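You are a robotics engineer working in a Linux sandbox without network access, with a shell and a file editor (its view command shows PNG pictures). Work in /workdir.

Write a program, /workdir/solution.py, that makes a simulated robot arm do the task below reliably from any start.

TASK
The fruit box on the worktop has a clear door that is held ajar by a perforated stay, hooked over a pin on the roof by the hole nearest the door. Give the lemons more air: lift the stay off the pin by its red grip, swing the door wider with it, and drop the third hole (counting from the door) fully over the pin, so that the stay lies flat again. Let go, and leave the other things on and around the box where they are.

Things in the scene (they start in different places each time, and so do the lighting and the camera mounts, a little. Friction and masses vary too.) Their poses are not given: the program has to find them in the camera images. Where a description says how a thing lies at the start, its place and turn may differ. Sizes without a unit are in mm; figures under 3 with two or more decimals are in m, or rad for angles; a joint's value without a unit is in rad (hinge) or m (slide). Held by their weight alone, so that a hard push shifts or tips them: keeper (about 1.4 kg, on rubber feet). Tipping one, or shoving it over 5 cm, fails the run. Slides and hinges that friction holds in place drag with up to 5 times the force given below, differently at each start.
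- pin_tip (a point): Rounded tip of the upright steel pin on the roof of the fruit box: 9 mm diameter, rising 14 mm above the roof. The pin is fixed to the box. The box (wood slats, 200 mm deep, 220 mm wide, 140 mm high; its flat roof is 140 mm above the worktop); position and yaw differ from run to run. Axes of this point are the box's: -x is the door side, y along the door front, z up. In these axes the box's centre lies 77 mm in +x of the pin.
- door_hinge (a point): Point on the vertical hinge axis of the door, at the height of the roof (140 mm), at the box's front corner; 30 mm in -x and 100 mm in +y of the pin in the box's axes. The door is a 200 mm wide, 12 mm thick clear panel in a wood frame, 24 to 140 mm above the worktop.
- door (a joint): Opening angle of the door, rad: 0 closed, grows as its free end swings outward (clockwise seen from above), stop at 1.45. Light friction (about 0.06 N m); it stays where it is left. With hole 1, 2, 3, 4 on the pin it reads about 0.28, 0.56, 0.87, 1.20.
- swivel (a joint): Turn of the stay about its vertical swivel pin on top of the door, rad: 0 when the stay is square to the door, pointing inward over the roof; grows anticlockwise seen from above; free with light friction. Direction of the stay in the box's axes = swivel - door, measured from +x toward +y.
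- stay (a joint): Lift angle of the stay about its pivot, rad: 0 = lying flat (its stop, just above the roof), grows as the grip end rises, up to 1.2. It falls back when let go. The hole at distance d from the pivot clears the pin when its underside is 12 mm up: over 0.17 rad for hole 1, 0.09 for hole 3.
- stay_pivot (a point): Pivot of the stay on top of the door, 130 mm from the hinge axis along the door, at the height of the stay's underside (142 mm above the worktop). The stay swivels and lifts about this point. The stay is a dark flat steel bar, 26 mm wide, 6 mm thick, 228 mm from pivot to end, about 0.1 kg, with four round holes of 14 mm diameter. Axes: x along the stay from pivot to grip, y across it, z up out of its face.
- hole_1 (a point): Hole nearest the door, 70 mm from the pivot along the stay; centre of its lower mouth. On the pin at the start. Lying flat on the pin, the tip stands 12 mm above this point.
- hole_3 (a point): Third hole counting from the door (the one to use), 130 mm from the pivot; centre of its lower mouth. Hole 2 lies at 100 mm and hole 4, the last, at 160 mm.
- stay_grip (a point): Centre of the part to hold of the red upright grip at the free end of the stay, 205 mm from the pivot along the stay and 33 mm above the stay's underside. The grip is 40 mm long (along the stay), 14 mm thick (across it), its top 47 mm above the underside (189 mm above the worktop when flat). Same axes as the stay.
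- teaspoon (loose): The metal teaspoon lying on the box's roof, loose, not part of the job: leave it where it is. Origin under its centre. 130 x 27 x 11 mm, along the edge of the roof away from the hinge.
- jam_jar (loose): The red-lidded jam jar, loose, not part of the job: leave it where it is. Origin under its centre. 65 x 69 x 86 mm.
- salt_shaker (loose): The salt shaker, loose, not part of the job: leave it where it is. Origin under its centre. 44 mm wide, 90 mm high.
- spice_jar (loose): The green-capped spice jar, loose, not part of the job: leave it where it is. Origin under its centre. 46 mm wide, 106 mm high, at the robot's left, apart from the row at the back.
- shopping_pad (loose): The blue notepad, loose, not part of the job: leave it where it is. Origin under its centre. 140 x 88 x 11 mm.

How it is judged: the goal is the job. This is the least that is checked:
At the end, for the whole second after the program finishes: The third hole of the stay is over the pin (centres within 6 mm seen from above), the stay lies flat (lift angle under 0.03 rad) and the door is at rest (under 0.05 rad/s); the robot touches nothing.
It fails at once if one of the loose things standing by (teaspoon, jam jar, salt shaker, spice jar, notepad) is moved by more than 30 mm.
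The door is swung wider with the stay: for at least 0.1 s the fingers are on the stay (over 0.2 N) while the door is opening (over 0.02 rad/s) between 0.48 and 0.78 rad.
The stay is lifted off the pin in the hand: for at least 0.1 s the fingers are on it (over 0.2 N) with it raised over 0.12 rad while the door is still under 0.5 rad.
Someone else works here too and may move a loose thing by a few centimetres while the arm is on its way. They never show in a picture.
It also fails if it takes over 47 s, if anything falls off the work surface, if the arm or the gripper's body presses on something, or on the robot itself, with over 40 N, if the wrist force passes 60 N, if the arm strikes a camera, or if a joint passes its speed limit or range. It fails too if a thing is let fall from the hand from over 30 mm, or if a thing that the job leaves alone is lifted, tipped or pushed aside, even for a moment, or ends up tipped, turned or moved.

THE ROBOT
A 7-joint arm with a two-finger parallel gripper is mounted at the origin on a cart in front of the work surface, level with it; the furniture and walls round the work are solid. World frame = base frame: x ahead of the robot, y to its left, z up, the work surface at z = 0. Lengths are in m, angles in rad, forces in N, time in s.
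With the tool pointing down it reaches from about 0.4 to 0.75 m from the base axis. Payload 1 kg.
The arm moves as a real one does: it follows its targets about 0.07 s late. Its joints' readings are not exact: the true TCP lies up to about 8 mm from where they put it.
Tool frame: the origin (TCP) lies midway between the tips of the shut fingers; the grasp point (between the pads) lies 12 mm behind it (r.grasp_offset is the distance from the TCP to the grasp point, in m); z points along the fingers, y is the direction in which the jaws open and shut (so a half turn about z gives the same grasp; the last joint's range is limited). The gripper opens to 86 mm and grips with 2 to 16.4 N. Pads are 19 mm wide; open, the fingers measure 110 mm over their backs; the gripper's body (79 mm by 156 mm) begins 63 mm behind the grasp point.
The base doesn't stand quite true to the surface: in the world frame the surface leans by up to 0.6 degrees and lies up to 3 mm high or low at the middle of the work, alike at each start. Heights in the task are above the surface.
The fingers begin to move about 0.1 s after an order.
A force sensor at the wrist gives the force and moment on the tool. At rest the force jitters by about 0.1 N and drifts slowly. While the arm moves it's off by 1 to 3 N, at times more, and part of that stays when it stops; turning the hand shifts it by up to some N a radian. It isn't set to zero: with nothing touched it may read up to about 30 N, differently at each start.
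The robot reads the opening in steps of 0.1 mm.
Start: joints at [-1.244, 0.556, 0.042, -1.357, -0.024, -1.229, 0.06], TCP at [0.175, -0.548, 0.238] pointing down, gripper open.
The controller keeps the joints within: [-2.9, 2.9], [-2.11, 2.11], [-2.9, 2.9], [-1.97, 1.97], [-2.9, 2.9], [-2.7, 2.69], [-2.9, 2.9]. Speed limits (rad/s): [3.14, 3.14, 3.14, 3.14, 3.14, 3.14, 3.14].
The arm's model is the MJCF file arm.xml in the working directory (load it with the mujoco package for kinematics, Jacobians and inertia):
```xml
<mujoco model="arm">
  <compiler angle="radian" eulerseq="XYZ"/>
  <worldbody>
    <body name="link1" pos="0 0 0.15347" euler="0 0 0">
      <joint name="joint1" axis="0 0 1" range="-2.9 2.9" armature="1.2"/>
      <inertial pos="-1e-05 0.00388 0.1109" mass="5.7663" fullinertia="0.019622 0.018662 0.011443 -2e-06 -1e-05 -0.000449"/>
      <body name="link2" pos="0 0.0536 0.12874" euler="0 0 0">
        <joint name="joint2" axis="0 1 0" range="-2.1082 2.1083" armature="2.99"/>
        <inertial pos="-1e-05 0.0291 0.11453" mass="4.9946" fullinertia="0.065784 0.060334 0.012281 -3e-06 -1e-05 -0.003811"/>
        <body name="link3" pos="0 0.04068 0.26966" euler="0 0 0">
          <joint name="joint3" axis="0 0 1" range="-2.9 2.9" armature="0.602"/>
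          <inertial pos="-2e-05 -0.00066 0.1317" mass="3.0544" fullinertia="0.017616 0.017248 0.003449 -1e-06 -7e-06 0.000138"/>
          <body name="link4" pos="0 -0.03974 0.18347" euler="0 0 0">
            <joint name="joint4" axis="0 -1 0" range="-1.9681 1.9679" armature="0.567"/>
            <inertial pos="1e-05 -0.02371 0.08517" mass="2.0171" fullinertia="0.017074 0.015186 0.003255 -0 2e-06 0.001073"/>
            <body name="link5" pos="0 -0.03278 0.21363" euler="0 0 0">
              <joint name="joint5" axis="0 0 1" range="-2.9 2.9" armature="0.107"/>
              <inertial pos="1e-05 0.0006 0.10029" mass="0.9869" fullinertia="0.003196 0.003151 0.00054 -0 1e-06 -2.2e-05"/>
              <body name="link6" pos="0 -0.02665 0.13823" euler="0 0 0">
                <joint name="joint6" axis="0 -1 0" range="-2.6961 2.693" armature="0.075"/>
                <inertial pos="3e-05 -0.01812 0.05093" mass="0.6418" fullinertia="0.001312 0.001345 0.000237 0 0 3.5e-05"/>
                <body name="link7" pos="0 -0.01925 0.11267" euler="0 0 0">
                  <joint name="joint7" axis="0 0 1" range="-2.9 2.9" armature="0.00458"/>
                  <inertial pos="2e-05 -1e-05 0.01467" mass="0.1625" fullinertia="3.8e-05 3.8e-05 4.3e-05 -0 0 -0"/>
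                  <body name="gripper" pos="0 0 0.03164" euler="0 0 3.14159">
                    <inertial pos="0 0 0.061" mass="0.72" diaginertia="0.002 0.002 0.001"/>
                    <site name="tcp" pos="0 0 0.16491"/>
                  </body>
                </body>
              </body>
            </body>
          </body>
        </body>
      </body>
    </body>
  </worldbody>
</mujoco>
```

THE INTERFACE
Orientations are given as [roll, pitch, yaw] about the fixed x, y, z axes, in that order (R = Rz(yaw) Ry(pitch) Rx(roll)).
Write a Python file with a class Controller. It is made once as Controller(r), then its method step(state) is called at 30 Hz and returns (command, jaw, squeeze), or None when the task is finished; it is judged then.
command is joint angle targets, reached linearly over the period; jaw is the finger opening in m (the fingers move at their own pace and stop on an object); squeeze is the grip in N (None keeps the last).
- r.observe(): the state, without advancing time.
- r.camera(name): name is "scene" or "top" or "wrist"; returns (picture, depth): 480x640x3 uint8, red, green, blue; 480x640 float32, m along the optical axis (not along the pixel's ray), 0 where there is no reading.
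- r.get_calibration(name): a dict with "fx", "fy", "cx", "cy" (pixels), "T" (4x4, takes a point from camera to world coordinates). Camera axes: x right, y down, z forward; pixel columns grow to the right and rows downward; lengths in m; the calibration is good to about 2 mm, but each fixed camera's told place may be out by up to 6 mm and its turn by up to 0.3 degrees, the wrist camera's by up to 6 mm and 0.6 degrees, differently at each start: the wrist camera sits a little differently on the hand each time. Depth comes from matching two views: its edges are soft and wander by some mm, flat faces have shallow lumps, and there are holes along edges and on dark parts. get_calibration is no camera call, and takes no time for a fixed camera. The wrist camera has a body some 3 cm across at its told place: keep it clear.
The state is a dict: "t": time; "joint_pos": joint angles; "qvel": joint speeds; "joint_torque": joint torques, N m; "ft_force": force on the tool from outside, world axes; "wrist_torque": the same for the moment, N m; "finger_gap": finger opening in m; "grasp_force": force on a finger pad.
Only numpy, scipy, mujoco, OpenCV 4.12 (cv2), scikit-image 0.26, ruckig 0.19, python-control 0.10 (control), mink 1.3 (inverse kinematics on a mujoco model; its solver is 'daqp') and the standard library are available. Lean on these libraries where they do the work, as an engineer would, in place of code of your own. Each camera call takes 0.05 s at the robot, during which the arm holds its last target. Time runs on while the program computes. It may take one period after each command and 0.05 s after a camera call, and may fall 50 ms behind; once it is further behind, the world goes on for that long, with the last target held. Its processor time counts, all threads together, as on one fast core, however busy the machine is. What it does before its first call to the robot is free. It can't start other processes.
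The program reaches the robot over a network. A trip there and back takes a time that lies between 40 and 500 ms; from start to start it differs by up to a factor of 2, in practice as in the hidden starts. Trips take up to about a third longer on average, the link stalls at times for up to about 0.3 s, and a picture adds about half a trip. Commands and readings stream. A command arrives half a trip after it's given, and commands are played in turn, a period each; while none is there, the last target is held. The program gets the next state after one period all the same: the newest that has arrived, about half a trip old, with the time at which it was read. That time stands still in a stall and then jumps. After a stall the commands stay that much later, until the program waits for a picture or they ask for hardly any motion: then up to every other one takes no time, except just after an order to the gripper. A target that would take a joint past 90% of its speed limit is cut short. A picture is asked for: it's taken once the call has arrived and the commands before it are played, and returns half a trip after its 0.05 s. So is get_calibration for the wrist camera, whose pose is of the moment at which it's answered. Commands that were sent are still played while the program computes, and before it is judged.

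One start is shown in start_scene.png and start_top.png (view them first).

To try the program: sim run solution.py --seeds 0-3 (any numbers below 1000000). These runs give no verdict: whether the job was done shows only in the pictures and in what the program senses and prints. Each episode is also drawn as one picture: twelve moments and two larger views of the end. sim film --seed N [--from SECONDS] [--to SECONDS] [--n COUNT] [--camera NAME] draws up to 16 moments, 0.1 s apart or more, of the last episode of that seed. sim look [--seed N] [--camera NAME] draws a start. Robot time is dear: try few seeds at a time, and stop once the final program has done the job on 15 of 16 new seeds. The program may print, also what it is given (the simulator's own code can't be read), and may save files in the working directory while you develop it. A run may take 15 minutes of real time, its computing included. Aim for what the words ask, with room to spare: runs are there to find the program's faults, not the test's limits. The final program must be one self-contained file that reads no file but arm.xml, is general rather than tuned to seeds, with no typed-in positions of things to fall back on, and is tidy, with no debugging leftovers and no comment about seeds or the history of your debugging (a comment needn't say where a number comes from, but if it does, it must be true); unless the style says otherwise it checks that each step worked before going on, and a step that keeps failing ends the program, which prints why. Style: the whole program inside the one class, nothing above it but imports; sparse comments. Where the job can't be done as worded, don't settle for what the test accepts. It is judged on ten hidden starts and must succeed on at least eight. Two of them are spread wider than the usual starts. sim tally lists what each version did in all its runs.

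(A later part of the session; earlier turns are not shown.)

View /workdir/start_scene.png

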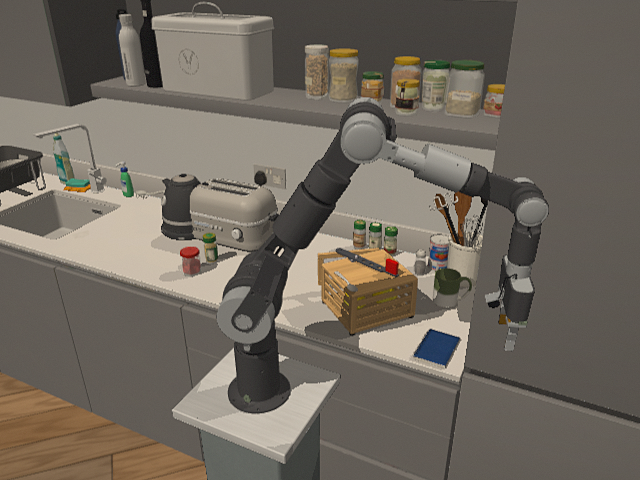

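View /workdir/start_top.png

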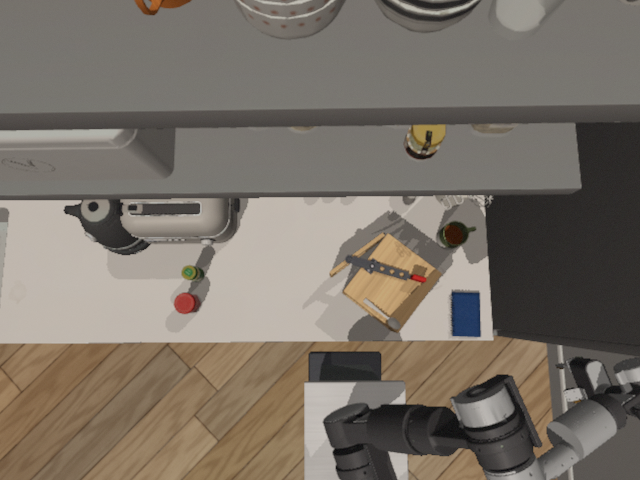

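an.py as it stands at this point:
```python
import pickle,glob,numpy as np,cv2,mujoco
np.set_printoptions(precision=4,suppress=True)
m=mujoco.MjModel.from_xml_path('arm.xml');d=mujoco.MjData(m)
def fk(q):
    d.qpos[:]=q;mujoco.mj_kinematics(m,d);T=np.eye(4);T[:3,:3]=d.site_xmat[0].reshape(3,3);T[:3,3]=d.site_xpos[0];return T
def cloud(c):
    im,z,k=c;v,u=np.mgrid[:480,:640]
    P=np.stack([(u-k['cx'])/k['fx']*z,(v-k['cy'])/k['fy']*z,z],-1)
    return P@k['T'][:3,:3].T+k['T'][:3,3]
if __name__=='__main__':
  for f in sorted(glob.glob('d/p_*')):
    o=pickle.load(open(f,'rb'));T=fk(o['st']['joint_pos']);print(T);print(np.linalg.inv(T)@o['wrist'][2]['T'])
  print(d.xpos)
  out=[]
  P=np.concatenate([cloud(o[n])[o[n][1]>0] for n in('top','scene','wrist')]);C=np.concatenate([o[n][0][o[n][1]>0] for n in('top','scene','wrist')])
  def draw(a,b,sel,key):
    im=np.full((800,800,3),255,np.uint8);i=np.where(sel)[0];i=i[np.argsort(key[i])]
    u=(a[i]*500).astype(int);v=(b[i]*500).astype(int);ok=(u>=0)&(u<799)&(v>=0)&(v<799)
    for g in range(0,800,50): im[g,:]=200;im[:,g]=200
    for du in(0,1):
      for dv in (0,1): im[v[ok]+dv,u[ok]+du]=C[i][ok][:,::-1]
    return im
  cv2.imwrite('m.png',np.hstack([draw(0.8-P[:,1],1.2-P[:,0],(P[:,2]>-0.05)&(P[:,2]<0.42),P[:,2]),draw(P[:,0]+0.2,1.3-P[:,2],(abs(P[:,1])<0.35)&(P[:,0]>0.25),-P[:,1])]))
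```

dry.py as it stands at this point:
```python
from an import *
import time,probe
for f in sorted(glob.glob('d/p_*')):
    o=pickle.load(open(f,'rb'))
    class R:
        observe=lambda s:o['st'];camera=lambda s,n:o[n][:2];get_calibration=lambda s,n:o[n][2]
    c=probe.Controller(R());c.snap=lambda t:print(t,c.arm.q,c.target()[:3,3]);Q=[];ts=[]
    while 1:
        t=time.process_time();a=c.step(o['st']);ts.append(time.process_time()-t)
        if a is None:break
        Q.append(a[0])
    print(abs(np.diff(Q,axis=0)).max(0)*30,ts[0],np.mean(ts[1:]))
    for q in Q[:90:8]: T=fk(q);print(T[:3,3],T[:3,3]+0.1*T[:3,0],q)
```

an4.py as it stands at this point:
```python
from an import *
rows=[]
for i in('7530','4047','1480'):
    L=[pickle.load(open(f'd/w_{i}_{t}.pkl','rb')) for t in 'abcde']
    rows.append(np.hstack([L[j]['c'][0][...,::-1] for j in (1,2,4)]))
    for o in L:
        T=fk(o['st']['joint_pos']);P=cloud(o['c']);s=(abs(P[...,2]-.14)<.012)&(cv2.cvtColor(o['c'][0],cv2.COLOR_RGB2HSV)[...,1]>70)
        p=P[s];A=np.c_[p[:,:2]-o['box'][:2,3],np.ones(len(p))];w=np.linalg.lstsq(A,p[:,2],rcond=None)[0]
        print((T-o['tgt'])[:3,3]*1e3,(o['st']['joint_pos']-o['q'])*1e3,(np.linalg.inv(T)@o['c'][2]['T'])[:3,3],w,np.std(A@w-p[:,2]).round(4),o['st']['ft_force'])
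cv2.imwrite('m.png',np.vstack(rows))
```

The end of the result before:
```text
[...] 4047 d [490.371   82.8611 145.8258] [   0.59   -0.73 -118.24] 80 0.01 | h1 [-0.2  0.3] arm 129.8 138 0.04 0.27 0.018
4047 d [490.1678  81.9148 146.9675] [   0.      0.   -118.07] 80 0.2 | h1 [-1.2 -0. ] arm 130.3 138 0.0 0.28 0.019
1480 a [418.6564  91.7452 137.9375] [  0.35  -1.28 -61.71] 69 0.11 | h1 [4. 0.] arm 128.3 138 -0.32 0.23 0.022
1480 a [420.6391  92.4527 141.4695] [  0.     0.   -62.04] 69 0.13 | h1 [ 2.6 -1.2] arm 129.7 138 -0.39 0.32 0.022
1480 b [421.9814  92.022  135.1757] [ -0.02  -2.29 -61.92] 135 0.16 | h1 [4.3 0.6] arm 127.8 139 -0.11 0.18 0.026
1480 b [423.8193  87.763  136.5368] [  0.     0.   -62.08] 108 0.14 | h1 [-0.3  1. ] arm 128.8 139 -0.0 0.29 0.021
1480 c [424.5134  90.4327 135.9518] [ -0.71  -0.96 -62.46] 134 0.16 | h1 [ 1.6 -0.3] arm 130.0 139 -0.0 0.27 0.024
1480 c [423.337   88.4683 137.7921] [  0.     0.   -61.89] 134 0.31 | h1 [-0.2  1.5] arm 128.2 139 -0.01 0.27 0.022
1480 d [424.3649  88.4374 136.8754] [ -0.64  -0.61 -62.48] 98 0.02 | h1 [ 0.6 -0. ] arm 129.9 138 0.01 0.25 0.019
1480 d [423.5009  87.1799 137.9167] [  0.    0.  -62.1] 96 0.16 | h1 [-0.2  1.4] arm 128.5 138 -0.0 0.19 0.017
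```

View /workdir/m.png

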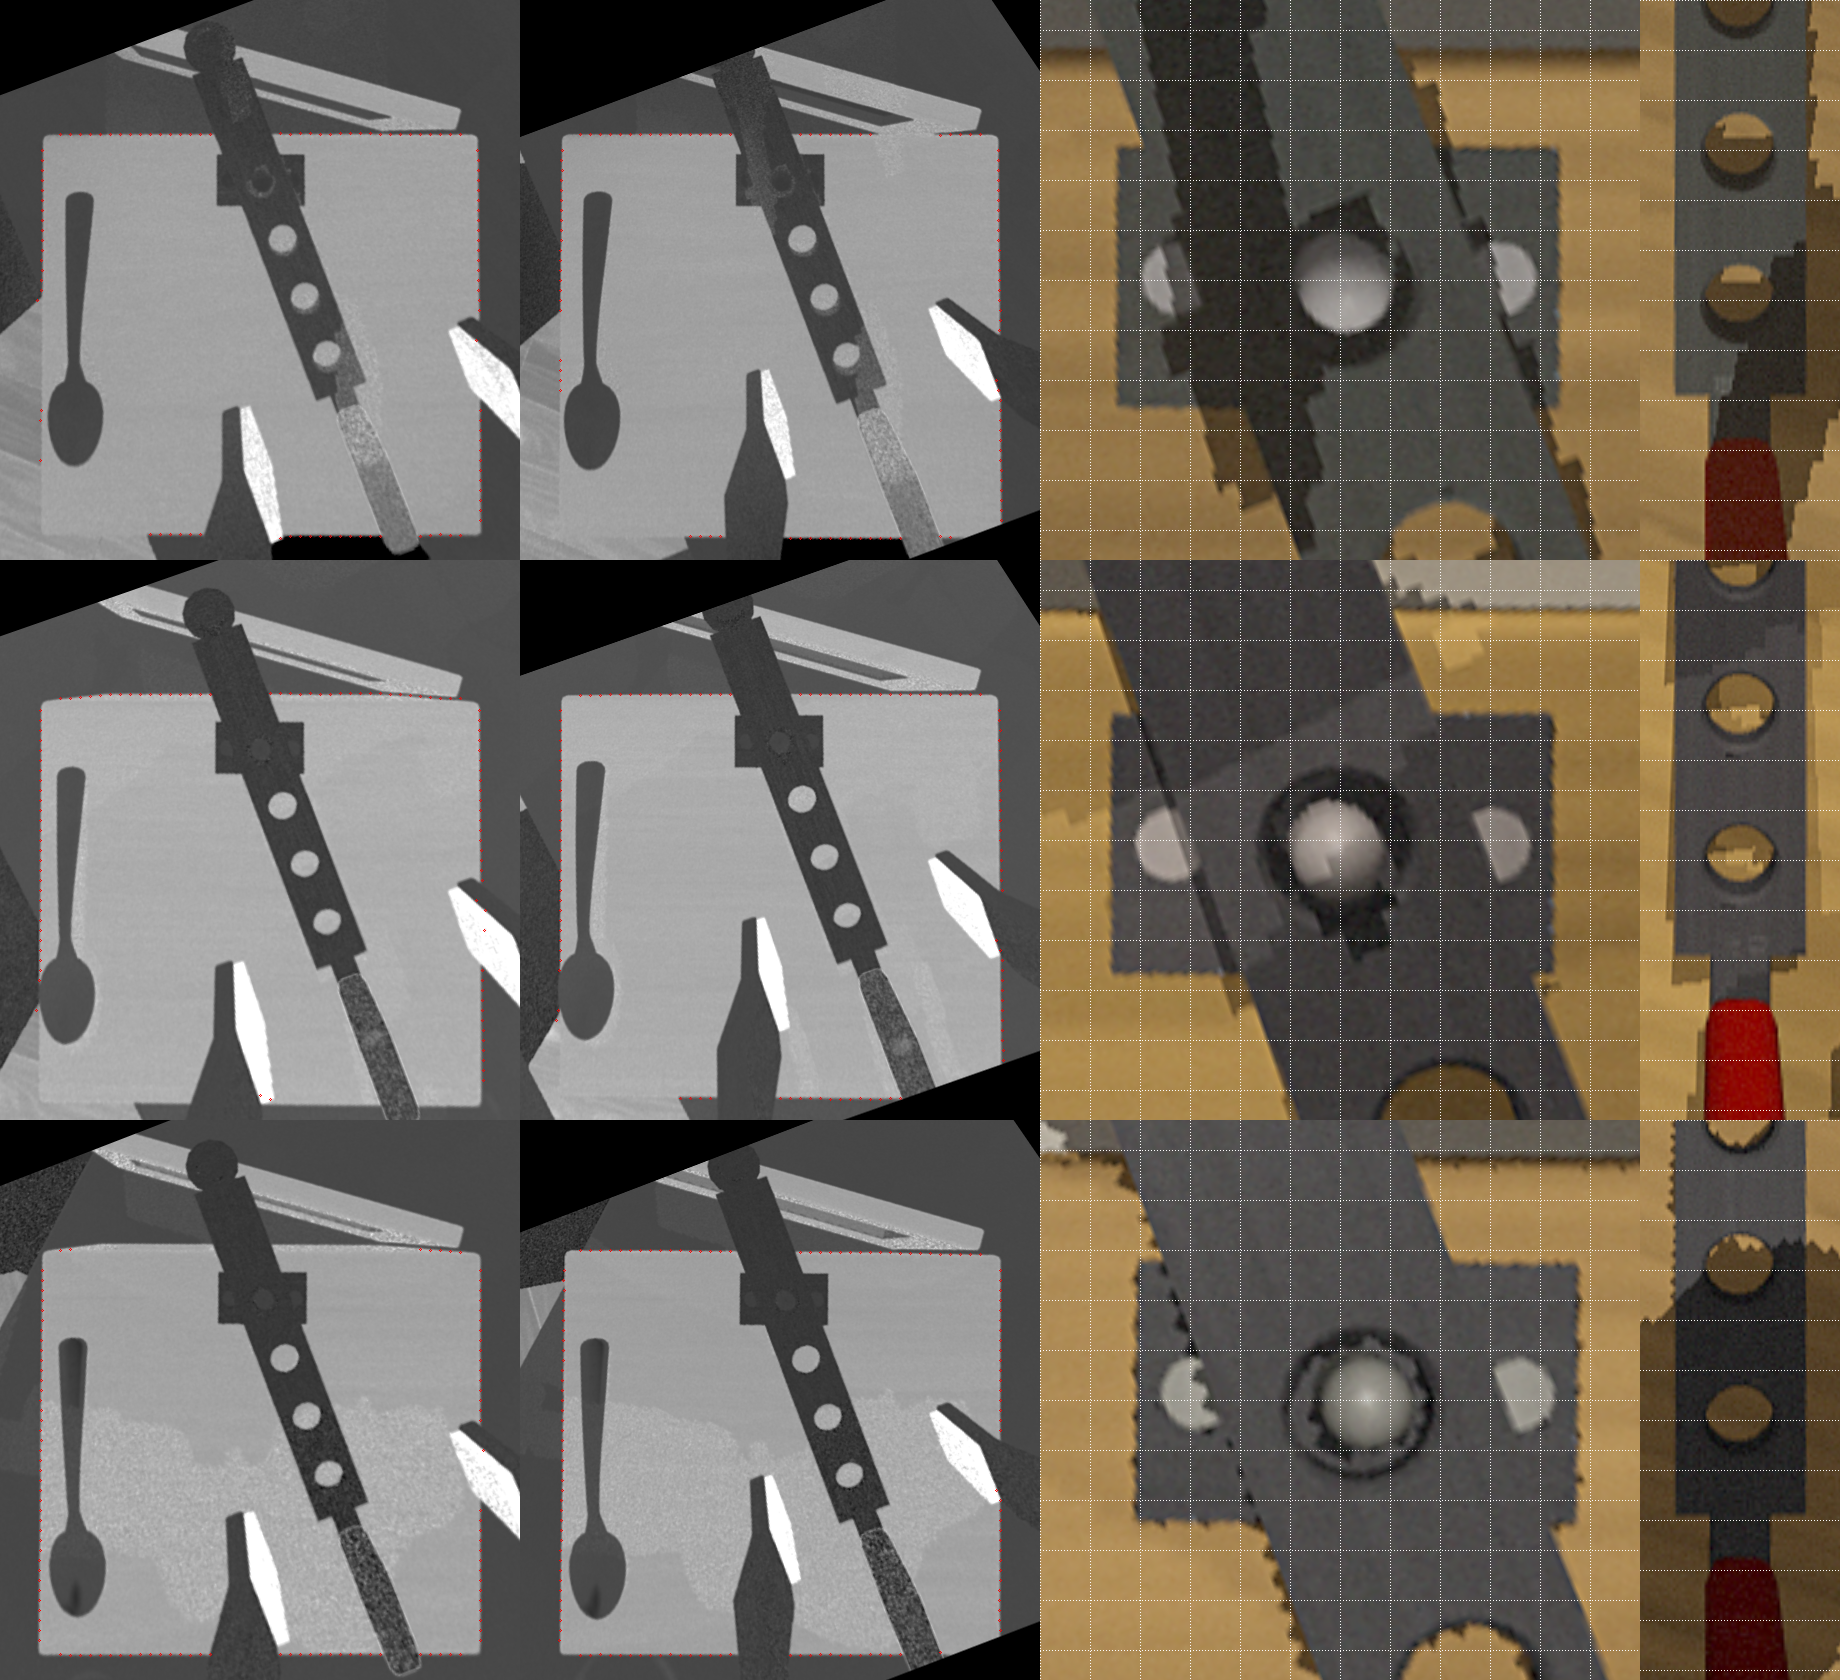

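```bash
cd /workdir; cat > solution.py <<'E'
import cv2
import mink
import mujoco
import numpy as np
from scipy import ndimage
from scipy.optimize import least_squares
from scipy.spatial.transform import Rotation


class Controller:
    """Rehooks the fruit box's stay from its first hole to its third.

    Poses are 4x4 matrices. The box's origin is the foot of the pin, the stay's is its pivot.
    The job is a generator that yields once per control period.
    """

    DT = 1 / 30
    ROOF_Z = 0.140
    ROOF_FRONT, ROOF_BACK, ROOF_SIDE = -0.023, 0.177, 0.110
    PLATE_X, PLATE_Y, PLATE_TOP = 0.013, 0.022, 0.001  # steel plate under the pin
    HINGE, DOOR_ARM, PIVOT_Z = (-0.030, 0.100), 0.130, 0.002
    HOLES, HOLE_RADIUS = (0.070, 0.100, 0.130, 0.160), 0.007
    BAR_SIDE, BAR_TOP, BAR_SHOULDER = 0.013, 0.006, 0.179
    GRIP, GRIP_WIDTH = (0.205, 0.0, 0.033), 0.014

    CARRY = 0.018  # rise of the stay's underside where it passes over the pin
    LEAN = 0.12  # the hand leans toward the pivot, which keeps the wrist off the shelf
    TUCK_RADIUS, TUCK_Z = 0.34, 0.32
    JAW_LOOK, JAW_NEAR, SQUEEZE = 0.065, 0.045, 15.0
    LAST_START = 31.0  # no time for another attempt after this

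    def __init__(self, r):
        self.r = r
        model = mujoco.MjModel.from_xml_path("arm.xml")
        self.arm = mink.Configuration(model)
        self.reach = mink.FrameTask("tcp", "site", position_cost=1.0, orientation_cost=0.3)
        self.elbow = mink.PostureTask(model, cost=[0, 0, 0.01, 0, 0, 0, 0], gain=0.02)
        self.elbow.set_target(np.zeros(7))
        self.limits = [mink.ConfigurationLimit(model, gain=0.1, min_distance_from_limits=0.02),
                       mink.VelocityLimit(model, {f"joint{i}": 2.4 for i in range(1, 8)})]
        self.roof_edges, self.plate_edges, self.bar_edges = self.edge_models()
        self.box = self.stay = None
        self.camera_fix = np.eye(4)
        self.jaw = self.JAW_LOOK
        self.state = r.observe()
        self.arm.update(self.state["joint_pos"])
        self.job = self.run()

    def step(self, state):
        self.state = state
        try:
            next(self.job)
        except StopIteration:
            return None
        except RuntimeError as why:
            print("Stopped:", why)
            return None
        return self.arm.q, self.jaw, self.SQUEEZE

    # The job

    def run(self):
        self.box = yield from self.find_from_above()
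        self.stay = self.box @ self.stay_in_box(self.HOLES[0])
        yield from self.arrive_and_calibrate()
        while True:
            miss = np.linalg.norm(self.hole_offset())
            if miss < 0.0035 and abs(self.lift()) < 0.025:
                print(f"Done: hole 3 is {miss * 1e3:.1f} mm from the pin, lift {self.lift():.3f} rad.")
                return
            if self.state["t"] > self.LAST_START:
                raise RuntimeError(f"no time to try again; hole 3 is {miss * 1e3:.0f} mm from the pin, "
                                   f"lift {self.lift():.2f} rad")
            trouble = yield from self.grasp()
            if not trouble:
                trouble = (yield from self.open_door()) or (yield from self.seat())
                if trouble:
                    yield from self.tilt_stay(0.0, 1.5, 4.0)
            if trouble:
                print("Attempt failed:", trouble)
            yield from self.let_go()
            yield from self.survey()

    def find_from_above(self):
        for name in ("top", "top", "scene"):
            box = self.find_box(*self.r.camera(name), self.r.get_calibration(name), self.HOLES[0])
            if box is not None:
                return box
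            yield from self.wait(0.2)
        raise RuntimeError("the fixed cameras do not show the box")

    def arrive_and_calibrate(self):
        """Two views, a turn of the last joint apart, tell where the camera really sits on the hand."""
        twist = 0.7
        aside = self.frame(yaw=twist)
        yield from self.swing_in(self.survey_pose() @ aside)
        for _ in range(3):
            yield from self.move(self.survey_pose() @ aside, 1.3)
            yield from self.survey()
            first, pin, q = self.hand(), self.box[:3, 3], self.arm.q
            for s in self.ramp(0.9):
                self.arm.update(np.r_[q[:6], max(q[6] - s * twist, -2.87)])
                yield
            camera = yield from self.survey()
            turned = first[:3, :2] - self.hand()[:3, :2]
            error = np.linalg.lstsq(turned, self.box[:3, 3] - pin, rcond=None)[0]
            if np.linalg.norm(error) < 0.013:
                shift = self.frame(self.hand()[:3, :2] @ error)
                self.camera_fix = np.linalg.inv(camera) @ shift @ camera
                self.box, self.stay = shift @ self.box, shift @ self.stay
                return
        raise RuntimeError("the wrist camera's views of the box keep disagreeing")

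    def survey(self):
        """Fix box and stay from above the roof, and return the camera's pose."""
        for _ in range(3):
            yield from self.wait(0.35)
            rgb, depth, cal = self.wrist_view()
            if self.refine(rgb, cal, self.box, self.stay, whole=True):
                return cal["T"]
            box = self.find_box(rgb, depth, cal, self.span())
            if box is not None:
                self.box, self.stay = box, box @ np.linalg.inv(self.box) @ self.stay
                if self.refine(rgb, cal, self.box, self.stay, whole=True):
                    return cal["T"]
        raise RuntimeError("the wrist camera cannot make out the box and its stay")

    def glance(self):
        """Update box and stay from close by; False if they are not where they should be."""
        for _ in range(2):
            yield from self.wait(0.3)
            rgb, _, cal = self.wrist_view()
            if self.refine(rgb, cal, self.box, self.stay, whole=False):
                return True
        return False

    def grasp(self):
        self.jaw = self.JAW_NEAR
        yield from self.move(self.grasp_pose(0.042), 1.2)
        if not (yield from self.glance()):
            return "the stay is no longer where it was seen"
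        if not (yield from self.move(self.grasp_pose(), 1.4, 8.0)):
            return "the fingers met something on the way down"
        self.jaw = 0.0
        for _ in range(60):
            yield
            if self.holding():
                break
        if not (yield from self.glance()) or not self.holding():
            return "the grip is not between the fingers"

    def open_door(self):
        first, last = self.span(), self.HOLES[2]
        if not (yield from self.tilt_stay(np.arctan2(self.CARRY, first), 1.6, 8.0)):
            return "the stay jams on the pin"
        if not (yield from self.glance()) or not self.holding():
            return "the stay did not come up with the hand"
        seconds = 0.8 + 40 * abs(last - first)
        if not (yield from self.carry(lambda s: self.over_pin(first + s * (last - first)), seconds, 9.0)):
            return "the door is blocked"

    def seat(self):
        hover = np.arctan2(self.CARRY, self.HOLES[2])
        for _ in range(2):
            for tolerance in (0.0005, 0.0007, 0.001, 0.002):
                if not (yield from self.glance()) or not self.holding():
                    return "the stay has shifted in the hand"
                if np.linalg.norm(self.hole_offset()) < tolerance:
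                    break
                yield from self.carry(lambda s: self.over_pin(self.HOLES[2]), 0.5, 9.0)
            else:
                return "hole 3 will not line up with the pin"
            if (yield from self.tilt_stay(0.0, 2.2, 4.0)) or self.lift() < 0.025:
                return None
            yield from self.tilt_stay(hover, 0.8)
        return "the stay will not go down over the pin"

    def let_go(self):
        yield from self.wait(0.2)
        self.jaw = self.JAW_NEAR
        for _ in range(60):
            yield
            if self.state["finger_gap"] > self.JAW_NEAR - 0.008:
                break
        else:
            raise RuntimeError("the fingers do not open")
        yield from self.move(self.hand() @ self.frame((0, 0, -0.042)), 0.8)
        self.jaw = self.JAW_LOOK
        yield from self.move(self.survey_pose(), 1.0)

    def holding(self):
        return abs(self.state["finger_gap"] - self.GRIP_WIDTH) < 0.004 and self.state["grasp_force"] > 4.0

    # Geometry

    @staticmethod
    def frame(pos=(0, 0, 0), yaw=0.0, pitch=0.0, roll=0.0):
        T = np.eye(4)
        T[:3, :3] = Rotation.from_euler("xyz", [roll, pitch, yaw]).as_matrix()
        T[:3, 3] = pos
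        return T

    @staticmethod
    def apply(T, points):
        return np.asarray(points) @ T[:3, :3].T + T[:3, 3]

    @staticmethod
    def heading(v):
        return np.arctan2(v[1], v[0])

    def stay_in_box(self, span, lift=0.0):
        """The stay pointing at the pin, with the door so far open that the pivot is `span` from it."""
        post = np.linalg.norm(self.HINGE)
        cosine = (post ** 2 + span ** 2 - self.DOOR_ARM ** 2) / (2 * post * span)
        bearing = self.heading(self.HINGE) + np.arccos(cosine)
        return self.frame((span * np.cos(bearing), span * np.sin(bearing), self.PIVOT_Z), bearing - np.pi, -lift)

    def over_pin(self, span):
        return self.box @ self.stay_in_box(span, np.arctan2(self.CARRY, span))

    def span(self):
        return np.linalg.norm(self.stay[:2, 3] - self.box[:2, 3])

    def lift(self):
        return np.arcsin(self.stay[:3, 0] @ self.box[:3, 2])

    def hole_offset(self):
        """Where hole 3 would land, from the pin, if the stay were laid flat."""
        flat = np.linalg.inv(self.box) @ self.stay @ self.frame(pitch=self.lift())
        return self.apply(flat, (self.HOLES[2], 0, 0))[:2]

    def survey_pose(self):
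        along = self.frame(self.box[:3, 3], self.heading(self.stay[:3, 0]))
        return along @ self.frame((0.09, 0, 0.11), yaw=np.pi, roll=np.pi)

    def grasp_pose(self, back=0.0):
        pads = self.stay @ self.frame(self.GRIP, np.pi, self.LEAN, np.pi)
        return pads @ self.frame((0, 0, self.r.grasp_offset - back))

    # Motion

    def hand(self):
        return self.arm.get_transform_frame_to_world("tcp", "site").as_matrix()

    def aim(self, T):
        self.reach.set_target(mink.SE3.from_matrix(T))
        dt = self.DT / 3
        for _ in range(3):
            speed = mink.solve_ik(self.arm, [self.reach, self.elbow], dt, "daqp", damping=1e-5, limits=self.limits)
            self.arm.integrate_inplace(speed, dt)
        if np.linalg.norm(self.hand()[:3, 3] - T[:3, 3]) > 0.02:
            raise RuntimeError("the box is out of the arm's reach")

    def ramp(self, seconds):
        s = np.linspace(0, 1, round(seconds / self.DT) + 1)[1:]
        return s ** 3 * (10 - 15 * s + 6 * s ** 2)

    def wait(self, seconds):
        for _ in range(round(seconds / self.DT)):
            yield

    def follow(self, path, seconds, max_force):
        """Merge into path(0..1); stop and return False if the wrist force changes by max_force."""
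        start, entry = self.hand(), path(0.0)
        shift = start[:3, 3] - entry[:3, 3]
        turn = Rotation.from_matrix(start[:3, :3] @ entry[:3, :3].T).as_rotvec()
        rest, strained = np.array(self.state["ft_force"]), 0
        for s in self.ramp(seconds):
            T = path(s).copy()
            T[:3, 3] += (1 - s) * shift
            T[:3, :3] = Rotation.from_rotvec((1 - s) * turn).as_matrix() @ T[:3, :3]
            self.aim(T)
            last_reading = self.state["t"]
            yield
            if self.state["t"] > last_reading:
                strained = strained + 1 if np.linalg.norm(self.state["ft_force"] - rest) > max_force else 0
            if strained >= 2:
                return False
        return True

    def move(self, goal, seconds, max_force=np.inf):
        return self.follow(lambda s: goal, seconds, max_force)

    def carry(self, path, seconds, max_force):
        """Take the held stay along path(0..1)."""
        hold = np.linalg.inv(self.stay) @ self.hand()
        arrived = yield from self.follow(lambda s: path(s) @ hold, seconds, max_force)
        self.stay = self.hand() @ np.linalg.inv(hold)
        return arrived

    def tilt_stay(self, lift, seconds, max_force=np.inf):
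        stay, change = self.stay, lift - self.lift()
        return self.carry(lambda s: stay @ self.frame(pitch=-s * change), seconds, max_force)

    def swing_in(self, goal):
        """Pull the hand in and up, clear of the furniture, and turn about the base to face the goal."""
        start = self.hand()
        bearing, yaw = self.heading(start[:3, 3]), self.heading(start[:3, 0])
        radius, z = np.hypot(*start[:2, 3]), start[2, 3]
        sweep = self.heading(goal[:3, 3]) - bearing
        twist = (self.heading(goal[:3, 0]) - yaw - sweep + np.pi) % (2 * np.pi) - np.pi
        turn = np.pad(self.ramp(2.2), (round(1.0 / self.DT), 0))
        tuck = self.ramp(1.5)
        tuck = np.pad(tuck, (0, len(turn) - len(tuck)), "edge")
        for a, b in zip(tuck, turn):
            rho, phi = radius + a * (self.TUCK_RADIUS - radius), bearing + b * sweep
            spot = rho * np.cos(phi), rho * np.sin(phi), z + a * (self.TUCK_Z - z)
            self.aim(self.frame(spot, yaw + b * (sweep + twist), roll=np.pi))
            yield

    # Vision

    def wrist_view(self):
        rgb, depth = self.r.camera("wrist")
        cal = self.r.get_calibration("wrist")
        return rgb, depth, {**cal, "T": cal["T"] @ self.camera_fix}

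    @staticmethod
    def rays(cal, u, v):
        d = np.stack([(u - cal["cx"]) / cal["fx"], (v - cal["cy"]) / cal["fy"], np.ones(np.shape(u))], -1)
        return d @ cal["T"][:3, :3].T

    def sample(self, image, cal, points, outside):
        x, y, z = np.moveaxis(self.apply(np.linalg.inv(cal["T"]), points), -1, 0)
        pixels = cal["fy"] * y / z + cal["cy"], cal["fx"] * x / z + cal["cx"]
        return ndimage.map_coordinates(image, pixels, order=1, output=float, cval=outside)

    def find_box(self, rgb, depth, cal, span):
        """Rough pose, or None: turn the model about each red patch until the roof lands on raised wood."""
        eye = cal["T"][:3, 3]
        v, u = np.indices(depth.shape)
        nearest = ndimage.distance_transform_edt(depth == 0, return_distances=False, return_indices=True)
        z = eye[2] + self.rays(cal, u, v)[..., 2] * cv2.medianBlur(depth[tuple(nearest)], 5)
        hue, sat, _ = cv2.split(cv2.cvtColor(rgb, cv2.COLOR_RGB2HSV))
        raised = (z > self.ROOF_Z - 0.04) & (z < self.ROOF_Z + 0.08)
        red = raised & ((hue < 6) | (hue > 172)) & (sat > 120)
        wood = raised & (hue > 8) & (hue < 40) & (sat > 50)

        stay = self.stay_in_box(span)
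        grip = self.apply(stay, self.GRIP)
        x, y = np.mgrid[self.ROOF_FRONT + 0.005:self.ROOF_BACK:0.01, 0.005 - self.ROOF_SIDE:self.ROOF_SIDE:0.01]
        roof = np.c_[x.ravel(), y.ravel(), np.zeros(x.size)]
        bar = self.apply(stay, [(x, y, self.BAR_TOP) for x in np.linspace(span, self.BAR_SHOULDER, 20)
                                for y in (-0.01, 0.01)])
        _, _, stats, centres = cv2.connectedComponentsWithStats(red.astype(np.uint8))
        areas = stats[1:, cv2.CC_STAT_AREA]
        best, box = 0.8, None
        for patch in np.argsort(-areas)[:4]:
            ray = self.rays(cal, *centres[1 + patch])
            spot = eye + ray * (self.ROOF_Z + grip[2] - eye[2]) / ray[2]
            for yaw in np.radians(np.arange(0, 360, 2)):
                pose = self.frame(spot, yaw)
                pose[:3, 3] -= pose[:3, :3] @ grip
                score = self.sample(wood, cal, self.apply(pose, roof), 0.5).mean()
                if score > 0.6:
                    score += 0.3 * (1 - self.sample(wood, cal, self.apply(pose, bar), 0.5).mean())
                if score > best:
                    best, box = score, pose
        return box

    def edge_models(self):
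        """Edges that border on wood. Rows: x, y, normal toward the wood, and the outline's height
        when seen from the wood's side and from the other side (nan: not usable from there)."""
        def line(a, b, normal, heights, spacing):
            points = np.linspace(a, b, round(np.linalg.norm(np.subtract(a, b)) / spacing) + 1)[1:-1]
            return np.c_[points, np.tile([*normal, *heights], (len(points), 1))]

        def mirrored(parts):
            half = np.vstack(parts)
            return np.vstack([half, half * [1, -1, 1, -1, 1, 1]])

        front, back, side, heights = self.ROOF_FRONT, self.ROOF_BACK, self.ROOF_SIDE, (0, np.nan)
        roof = mirrored([line((front, 0.02), (front, side), (1, 0), heights, 0.005),
                         line((back, 0), (back, side), (-1, 0), heights, 0.005),
                         line((front, side), (back, side), (0, -1), heights, 0.005)])
        x, y, heights = self.PLATE_X, self.PLATE_Y, (0, self.PLATE_TOP)
        plate = mirrored([line((-x, y), (x, y), (0, 1), heights, 0.002)]
                         + [line((s * x, self.BAR_SIDE), (s * x, y), (s, 0), heights, 0.001) for s in (-1, 1)])
        end, side, heights = self.BAR_SHOULDER, self.BAR_SIDE, (0, self.BAR_TOP)
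        angles = (np.arange(10) + 0.5) * np.pi / 10
        arc = np.c_[np.cos(angles), np.sin(angles)]
        bar = mirrored([line((0.085, side), (end, side), (0, 1), heights, 0.002),
                        line((end, 0.007), (end, side), (1, 0), heights, 0.001)]
                       + [np.c_[arc * self.HOLE_RADIUS + (x, 0), -arc, np.tile(heights, (len(arc), 1))]
                          for x in self.HOLES[1:]])
        return roof, plate, bar

    def fit(self, wood, cal, pose, edges, free, reaches):
        """Fit an edge model by the free ones of (x, y, z, yaw, pitch, roll), searching ever closer.
        Returns the pose and how many points confirm it in its least supported direction."""
        eye = cal["T"][:3, 3]
        for reach in reaches:
            facing = np.sum((self.apply(np.linalg.inv(pose), eye)[:2] - edges[:, :2]) * edges[:, 2:4], 1) > 0
            points = np.c_[edges[:, :2], np.where(facing, edges[:, 4], edges[:, 5])]
            usable = np.isfinite(points[:, 2])
            points, normals = points[usable], np.pad(edges[usable, 2:4], ((0, 0), (0, 1)))
            offsets = np.arange(-reach, reach, 0.0002)
            probes = self.apply(pose, points[:, None] + offsets[:, None] * normals[:, None])
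            slope = np.nan_to_num(ndimage.gaussian_filter1d(self.sample(wood, cal, probes, np.nan), 3, order=1))
            seen = np.flatnonzero(slope.max(1) > 0.006)
            if len(seen) < 12:
                return pose, 0
            points, normals = points[seen], normals[seen]
            sight = probes[seen, slope[seen].argmax(1)] - eye

            def moved(values):
                change = np.zeros(6)
                change[free] = values
                return pose @ self.frame(change[:3], *change[3:])

            def gaps_mm(values):
                T = np.linalg.inv(moved(values))
                origin, ray = self.apply(T, eye) - points, sight @ T[:3, :3].T
                return 1e3 * np.sum((origin - ray * origin[:, 2:] / ray[:, 2:]) * normals, 1)

            result = least_squares(gaps_mm, np.zeros(len(free)), loss="cauchy", f_scale=100 * reach,
                                   x_scale=0.002, ftol=1e-4, max_nfev=20)
            pose = moved(result.x)
        agreeing = normals[np.abs(result.fun) < 0.7, :2]
        return pose, np.linalg.eigvalsh(agreeing.T @ agreeing)[0]

    def refine(self, rgb, cal, box, stay, whole):
        """Fit box and stay to a wrist picture, and keep the result if enough edges agree.
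        Only a view of the whole roof also gives its tilt and the stay's lift."""
        red, green, blue = cv2.split(cv2.GaussianBlur(rgb.astype(np.float32), (0, 0), 0.7))
        wood = (np.minimum(red, 1.5 * green) - blue) / (red + green + blue + 6)  # much the same in shadow
        in_box = np.linalg.inv(box) @ stay
        both = np.vstack([self.roof_edges, self.plate_edges])
        if whole:
            box, _ = self.fit(wood, cal, box, self.roof_edges, [0, 1, 2, 3], (0.025, 0.012))
        box, _ = self.fit(wood, cal, box, both, [0, 1, 2, 3, 4, 5] if whole else [0, 1, 2, 3], (0.006, 0.003))
        on_plate, plate_support = self.fit(wood, cal, box, self.plate_edges, [0, 1], (0.003,))
        if plate_support >= 6:
            box = on_plate
        elif whole or self.span() > self.HOLES[2] - 0.01:
            return False
        stay, _ = self.fit(wood, cal, box @ in_box, self.bar_edges, [0, 1, 3], (0.01,))
        stay, support = self.fit(wood, cal, stay, self.bar_edges, [0, 1, 3, 4] if whole else [0, 1, 3], (0.005, 0.003))
        if support < 10:
            return False
        self.box, self.stay = box, stay
        return True
E
cat > dry.py <<'E'
from an import *
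import itertools,solution,io,contextlib
o=pickle.load(open(sorted(glob.glob('d/p_*'))[0],'rb'))
class R:
    grasp_offset=0.0115
    observe=lambda s:o['st']
class C(solution.Controller):
    err=0;rerr=0
    def find_from_above(s):
        yield
        return s.B
    def wrist_view(s): return 0,0,{'T':np.eye(4)}
    def refine(s,*a,**k): return True
    def aim(s,T):
        super().aim(T)
        if s.jaw==0:
            s.err=max(s.err,np.linalg.norm((s.hand()-T)[:3,3]));s.rerr=max(s.rerr,np.linalg.norm((s.hand()-T)[:3,:3])/1.41)
for cx,cy,yaw in itertools.product((.41,.44,.52),(-.2,0,.16),(-135,-95,-55)):
    c=C(R());c.B=c.frame((cx,cy,.14),np.radians(yaw))@c.frame((-.077,0,0));Q=[];t=0;cl=[]
    with contextlib.redirect_stdout(io.StringIO()) as f:
      while 1:
        t+=1/30;a=c.step({**o['st'],'t':t,'finger_gap':max(c.jaw,.014),'grasp_force':10})
        if a is None:break
        Q.append(a[0]);fk(a[0]);w=d.xpos[6]+d.xmat[6].reshape(3,3)@[0,-.01925,0];cl.append(np.hypot(max(.615-w[0],0),max(.52-w[2],w[2]-.55,0)))
    Q=np.array(Q);print(cx,cy,yaw,'t%.1f err %.1f mm %.3f'%(t,c.err*1e3,c.rerr),'q3 %.2f q4 %.2f q7 %.2f'%(abs(Q[:,2]).max(),Q[:,3].min(),Q[:,6].min()),'v %.2f shelf %.3f'%(abs(np.diff(Q,axis=0)).max()*30,min(cl)),f.getvalue()[:30].strip())
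E
python3 dry.py
```

```text
0.41 -0.2 -135 t19.3 err 0.0 mm 0.000 q3 0.04 q4 -1.87 q7 -1.59 v 1.46 shelf 0.148 Done: hole 3 is 0.0 mm from th
0.41 -0.2 -95 t19.3 err 0.0 mm 0.000 q3 0.08 q4 -1.93 q7 -2.24 v 1.46 shelf 0.172 Done: hole 3 is 0.0 mm from th
0.41 -0.2 -55 t19.3 err 0.0 mm 0.000 q3 0.40 q4 -1.95 q7 -2.88 v 1.92 shelf 0.171 Done: hole 3 is 0.0 mm from th
0.41 0 -135 t19.3 err 0.0 mm 0.000 q3 0.08 q4 -1.95 q7 -1.16 v 1.46 shelf 0.148 Done: hole 3 is 0.0 mm from th
0.41 0 -95 t19.3 err 0.0 mm 0.000 q3 0.18 q4 -1.95 q7 -1.81 v 1.46 shelf 0.172 Done: hole 3 is 0.0 mm from th
0.41 0 -55 t19.3 err 0.0 mm 0.000 q3 0.63 q4 -1.95 q7 -2.46 v 1.57 shelf 0.171 Done: hole 3 is 0.0 mm from th
0.41 0.16 -135 t19.3 err 0.0 mm 0.000 q3 0.23 q4 -1.92 q7 -0.79 v 1.46 shelf 0.148 Done: hole 3 is 0.0 mm from th
0.41 0.16 -95 t19.3 err 0.0 mm 0.000 q3 0.24 q4 -1.92 q7 -1.46 v 1.46 shelf 0.172 Done: hole 3 is 0.0 mm from th
0.41 0.16 -55 t19.3 err 0.0 mm 0.000 q3 0.34 q4 -1.95 q7 -2.12 v 1.46 shelf 0.171 Done: hole 3 is 0.0 mm from th
0.44 -0.2 -135 t19.3 err 0.0 mm 0.000 q3 0.04 q4 -1.87 q7 -1.56 v 1.46 shelf 0.118 Done: hole 3 is 0.0 mm from th
0.44 -0.2 -95 t19.3 err 0.0 mm 0.000 q3 0.08 q4 -1.89 q7 -2.22 v 1.46 shelf 0.142 Done: hole 3 is 0.0 mm from th
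0.44 -0.2 -55 t19.3 err 0.0 mm 0.000 q3 0.11 q4 -1.95 q7 -2.87 v 1.90 shelf 0.141 Done: hole 3 is 0.0 mm from th
0.44 0 -135 t19.3 err 0.0 mm 0.000 q3 0.09 q4 -1.89 q7 -1.16 v 1.46 shelf 0.118 Done: hole 3 is 0.0 mm from th
0.44 0 -95 t19.3 err 0.0 mm 0.000 q3 0.14 q4 -1.91 q7 -1.82 v 1.46 shelf 0.142 Done: hole 3 is 0.0 mm from th
0.44 0 -55 t19.3 err 0.0 mm 0.000 q3 0.30 q4 -1.95 q7 -2.46 v 1.57 shelf 0.141 Done: hole 3 is 0.0 mm from th
0.44 0.16 -135 t19.3 err 0.0 mm 0.000 q3 0.22 q4 -1.92 q7 -0.81 v 1.46 shelf 0.118 Done: hole 3 is 0.0 mm from th
0.44 0.16 -95 t19.3 err 0.0 mm 0.000 q3 0.24 q4 -1.92 q7 -1.49 v 1.46 shelf 0.142 Done: hole 3 is 0.0 mm from th
0.44 0.16 -55 t19.3 err 0.0 mm 0.000 q3 0.34 q4 -1.94 q7 -2.14 v 1.46 shelf 0.141 Done: hole 3 is 0.0 mm from th
0.52 -0.2 -135 t19.3 err 0.0 mm 0.000 q3 0.04 q4 -1.87 q7 -1.50 v 1.46 shelf 0.045 Done: hole 3 is 0.0 mm from th
0.52 -0.2 -95 t19.3 err 0.0 mm 0.000 q3 0.09 q4 -1.89 q7 -2.16 v 1.46 shelf 0.062 Done: hole 3 is 0.0 mm from th
0.52 -0.2 -55 t19.3 err 0.0 mm 0.000 q3 0.09 q4 -1.89 q7 -2.83 v 1.85 shelf 0.061 Done: hole 3 is 0.0 mm from th
0.52 0 -135 t19.3 err 0.0 mm 0.000 q3 0.09 q4 -1.89 q7 -1.15 v 1.46 shelf 0.045 Done: hole 3 is 0.0 mm from th
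0.52 0 -95 t19.3 err 0.0 mm 0.000 q3 0.14 q4 -1.90 q7 -1.82 v 1.46 shelf 0.062 Done: hole 3 is 0.0 mm from th
0.52 0 -55 t19.3 err 0.0 mm 0.000 q3 0.30 q4 -1.93 q7 -2.47 v 1.58 shelf 0.061 Done: hole 3 is 0.0 mm from th
0.52 0.16 -135 t19.3 err 0.0 mm 0.000 q3 0.21 q4 -1.91 q7 -0.86 v 1.46 shelf 0.045 Done: hole 3 is 0.0 mm from th
0.52 0.16 -95 t19.3 err 0.0 mm 0.000 q3 0.22 q4 -1.91 q7 -1.53 v 1.46 shelf 0.062 Done: hole 3 is 0.0 mm from th
0.52 0.16 -55 t19.3 err 0.0 mm 0.000 q3 0.34 q4 -1.94 q7 -2.19 v 1.46 shelf 0.061 Done: hole 3 is 0.0 mm from th
```

```bash
cd /workdir; python3 - <<'E'
s=open('solution.py').read()
s=s.replace("    LEAN = 0.12  # the hand leans toward the pivot, which keeps the wrist off the shelf\n","")
s=s.replace("        pads = self.stay @ self.frame(self.GRIP, np.pi, self.LEAN, np.pi)\n","        lean = np.clip(0.3 * self.stay[0, 0], -0.05, 0.15)  # keeps the wrist back from the shelf\n        pads = self.stay @ self.frame(self.GRIP, np.pi, lean, np.pi)\n")
open('solution.py','w').write(s)
E
python3 dry.py | cut -c1-95 | awk 'NR<7||NR>21'
cat > wrap.txt <<'E'

_Base=Controller
import pickle
np.set_printoptions(precision=2,suppress=True,linewidth=200)
class Controller(_Base):
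    n=0
    def wrist_view(s):
        v=super().wrist_view()
        if not s.n: s.id='%04d'%(abs(s.state['ft_force'][0])*1e4%1e4);print('id',s.id)
        pickle.dump((v,s.box,s.stay),open('d/r_%s_%02d.pkl'%(s.id,s.n),'wb'));s.n+=1
        return v
    def fit(s,*a):
        r=super().fit(*a);s.sup.append(round(r[1]));return r
    def refine(s,rgb,cal,box,stay,whole):
        s.sup=[];ok=super().refine(rgb,cal,box,stay,whole)
        rel=np.linalg.inv(s.box)@s.stay;ds=np.linalg.inv(stay)@s.stay
        print('%.1f'%s.state['t'],'W' if whole else 'g',ok,s.sup,'dbox',(np.linalg.inv(box)@s.box)[:3,3]*1e3,'dgrip',(s.apply(ds,s.GRIP)-s.GRIP)*1e3,'dyaw %.2f'%np.degrees(s.heading(ds[:3,0])),'span %.1f arm %.1f lift %.3f'%(s.span()*1e3,np.linalg.norm(rel[:2,3]-s.HINGE)*1e3,s.lift()),'h3',s.hole_offset()*1e3,'gap %.1f'%(s.state['finger_gap']*1e3))
        return ok
    def follow(s,path,seconds,max_force):
        g=super().follow(path,seconds,max_force);f0=np.array(s.state['ft_force']);F=[]
        while 1:
            try: next(g)
            except StopIteration as e: ok=e.value;break
            yield
            F.append((s.state['ft_force']-f0)@s.stay[:3,:3])
        F=np.array(F)
        if max_force<99: print('   move %.1fs lim %g'%(seconds,max_force),ok,'peak',F[np.linalg.norm(F,axis=1).argmax()],'end',F[-1])
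        return ok
    def grasp(s):
        print('   camfix',s.camera_fix[:3,3]*1e3,'box',s.box[:3,3]*1e3,'%.0f'%np.degrees(s.heading(s.box[:3,0])))
        return super().grasp()
E
cat solution.py wrap.txt > dbg.py
cat > an6.py <<'E'
from an import *
import dbg,time
for i in('7530','4047','1480'):
    for t in 'abcd':
        o=pickle.load(open(f'd/w_{i}_{t}.pkl','rb'))
        if t=='a':
            class R: observe=lambda s:o['st']
            c=dbg.Controller(R())
        if t!='d': c.box=o['box']@c.frame((0,0,.14));c.stay=c.box@c.stay_in_box(.07)
        t0=time.process_time();c.refine(o['c'][0],o['c'][2],c.box,c.stay,t!='d')
        b=c.find_box(*o['c'],.07);print('      ',time.process_time()-t0,None if b is None else ((b-c.box)[:3,3]*1e3,np.degrees(c.heading(b[:3,0])-c.heading(c.box[:3,0]))))
for f in sorted(glob.glob('d/p_*')):
    o=pickle.load(open(f,'rb'))
    for n in('top','scene'):
        b=c.find_box(*o[n],.07);print(n,None if b is None else (b[:3,3]*1e3,np.degrees(c.heading(b[:3,0]))))
E
python3 an6.py
```

```text
0.41 -0.2 -135 t19.3 err 0.0 mm 0.000 q3 0.04 q4 -1.88 q7 -1.75 v 1.46 shelf 0.175 Done: hole 3
0.41 -0.2 -95 t19.3 err 0.0 mm 0.000 q3 0.08 q4 -1.91 q7 -2.24 v 1.46 shelf 0.169 Done: hole 3 
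0.41 -0.2 -55 t19.3 err 0.0 mm 0.000 q3 0.50 q4 -1.95 q7 -2.87 v 1.92 shelf 0.175 Done: hole 3 
0.41 0 -135 t19.3 err 0.0 mm 0.000 q3 0.25 q4 -1.95 q7 -1.36 v 1.46 shelf 0.175 Done: hole 3 is
0.41 0 -95 t19.3 err 0.0 mm 0.000 q3 0.19 q4 -1.95 q7 -1.82 v 1.46 shelf 0.169 Done: hole 3 is 
0.41 0 -55 t19.3 err 0.0 mm 0.000 q3 0.69 q4 -1.95 q7 -2.46 v 1.57 shelf 0.175 Done: hole 3 is 
0.52 0 -135 t19.3 err 0.0 mm 0.000 q3 0.09 q4 -1.89 q7 -1.30 v 1.46 shelf 0.065 Done: hole 3 is
0.52 0 -95 t19.3 err 0.0 mm 0.000 q3 0.14 q4 -1.90 q7 -1.82 v 1.46 shelf 0.059 Done: hole 3 is 
0.52 0 -55 t19.3 err 0.0 mm 0.000 q3 0.30 q4 -1.93 q7 -2.47 v 1.58 shelf 0.065 Done: hole 3 is 
0.52 0.16 -135 t19.3 err 0.0 mm 0.000 q3 0.21 q4 -1.91 q7 -0.99 v 1.46 shelf 0.065 Done: hole 3
0.52 0.16 -95 t19.3 err 0.0 mm 0.000 q3 0.22 q4 -1.91 q7 -1.54 v 1.46 shelf 0.059 Done: hole 3 
0.52 0.16 -55 t19.3 err 0.0 mm 0.000 q3 0.34 q4 -1.94 q7 -2.19 v 1.46 shelf 0.065 Done: hole 3 
5.4 W True [16, 37, 19, 39, 35] dbox [-2.04 -3.24  3.95] dgrip [-2.29 -2.05  2.85] dyaw 0.35 span 69.3 arm 129.9 lift -0.013 h3 [56.97 21.1 ] gap 60.0
       0.0914413839999999 (array([ 0.48, 15.18, -3.95]), np.float64(-0.4673316799017697))
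5.4 W True [20, 73, 20, 37, 29] dbox [-1.1  -2.07  2.87] dgrip [-2.57 -0.86  6.86] dyaw 0.34 span 69.9 arm 130.1 lift 0.009 h3 [56.28 21.14] gap 60.0
       0.09724290899999999 (array([ 3.64,  7.94, -2.87]), np.float64(-2.4605151048047733))
5.4 W True [28, 65, 20, 38, 30] dbox [-1.52 -1.48  3.06] dgrip [-2.8  -0.25  7.02] dyaw 0.31 span 69.9 arm 130.1 lift 0.007 h3 [56.23 21.17] gap 60.0
       0.09672911800000006 (array([ 0.76, -3.15, -3.06]), np.float64(-0.4179409491709834))
5.4 g True [27, 0, 35, 31] dbox [-0.53 -0.89 -0.44] dgrip [-0.66 -0.63 -0.44] dyaw -0.05 span 69.8 arm 129.8 lift 0.007 h3 [56.35 21.3 ] gap 60.0
       0.08166785099999996 (array([ 0.93, -5.47, -2.6 ]), np.float64(-0.42423466421211464))
5.4 W True [20, 40, 19, 37, 31] dbox [ 7.72 -2.86  5.59] dgrip [ 6.7  -1.49  4.66] dyaw 1.72 span 69.4 arm 129.6 lift -0.014 h3 [56.63 21.63] gap 60.0
       0.07262075999999995 (array([-2.18, 21.01, -5.59]), np.float64(2.241283019990318))
5.4 W True [24, 45, 20, 35, 32] dbox [ 8.05 -0.39  5.25] dgrip [6.46 1.17 7.55] dyaw 1.82 span 70.3 arm 130.1 lift 0.001 h3 [55.64 21.81] gap 60.0
       0.061304596000000044 (array([-0.47, -3.05, -5.25]), np.float64(0.3105769683439114))
5.4 W True [15, 35, 20, 36, 34] dbox [ 7.5  -0.35  4.96] dgrip [6.09 1.35 7.19] dyaw 1.82 span 70.1 arm 130.0 lift 0.000 h3 [55.76 21.82] gap 60.0
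       0.07372024099999996 (array([ 0.6 ,  5.29, -4.96]), np.float64(0.32532306572217784))
5.4 g True [28, 0, 36, 37] dbox [-1.18 -0.36  0.78] dgrip [-1.29  0.04  0.78] dyaw -0.01 span 70.2 arm 130.0 lift 0.000 h3 [55.75 21.72] gap 60.0
       0.066506964 (array([-0.23, -3.14, -5.72]), np.float64(0.2682282327756874))
5.4 W True [34, 54, 20, 37, 29] dbox [ 8.49 -1.96 -3.69] dgrip [ 8.93 -6.36 -5.62] dyaw -0.45 span 68.6 arm 129.6 lift -0.011 h3 [57.64 21.3 ] gap 60.0
       0.097461507 (array([-16.89,  15.76,   3.69]), np.float64(0.3435424544303017))
5.4 W True [33, 54, 20, 32, 28] dbox [ 9.36  1.93 -4.08] dgrip [ 9.88 -2.34 -3.46] dyaw -0.37 span 69.4 arm 130.0 lift -0.002 h3 [56.74 21.42] gap 60.0
       0.08520926299999987 (array([-3.63,  1.89,  4.08]), np.float64(0.4296020716137407))
5.4 W True [29, 49, 20, 32, 29] dbox [ 9.24  2.61 -3.96] dgrip [ 9.79 -1.57 -2.62] dyaw -0.32 span 69.5 arm 130.1 lift 0.001 h3 [56.66 21.39] gap 60.0
       0.09132840600000014 (array([-8.  ,  5.58,  3.96]), np.float64(0.40381189466511525))
5.4 g True [45, 6, 36, 36] dbox [ 0.5  -0.69  0.76] dgrip [ 0.51 -1.27  0.76] dyaw -0.12 span 69.2 arm 130.0 lift 0.001 h3 [57.01 21.32] gap 60.0
       0.08127685100000015 (array([-2.89,  0.94,  3.19]), np.float64(0.4928937795299295))
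top (array([455.15,  60.06, 140.  ]), np.float64(-94.00000000000001))
scene (array([465.73,  54.35, 140.  ]), np.float64(-98.00000000000003))
top (array([470.93,  83.38, 140.  ]), np.float64(-80.00000000000003))
scene (array([469.97,  84.1 , 140.  ]), np.float64(-86.0))
```

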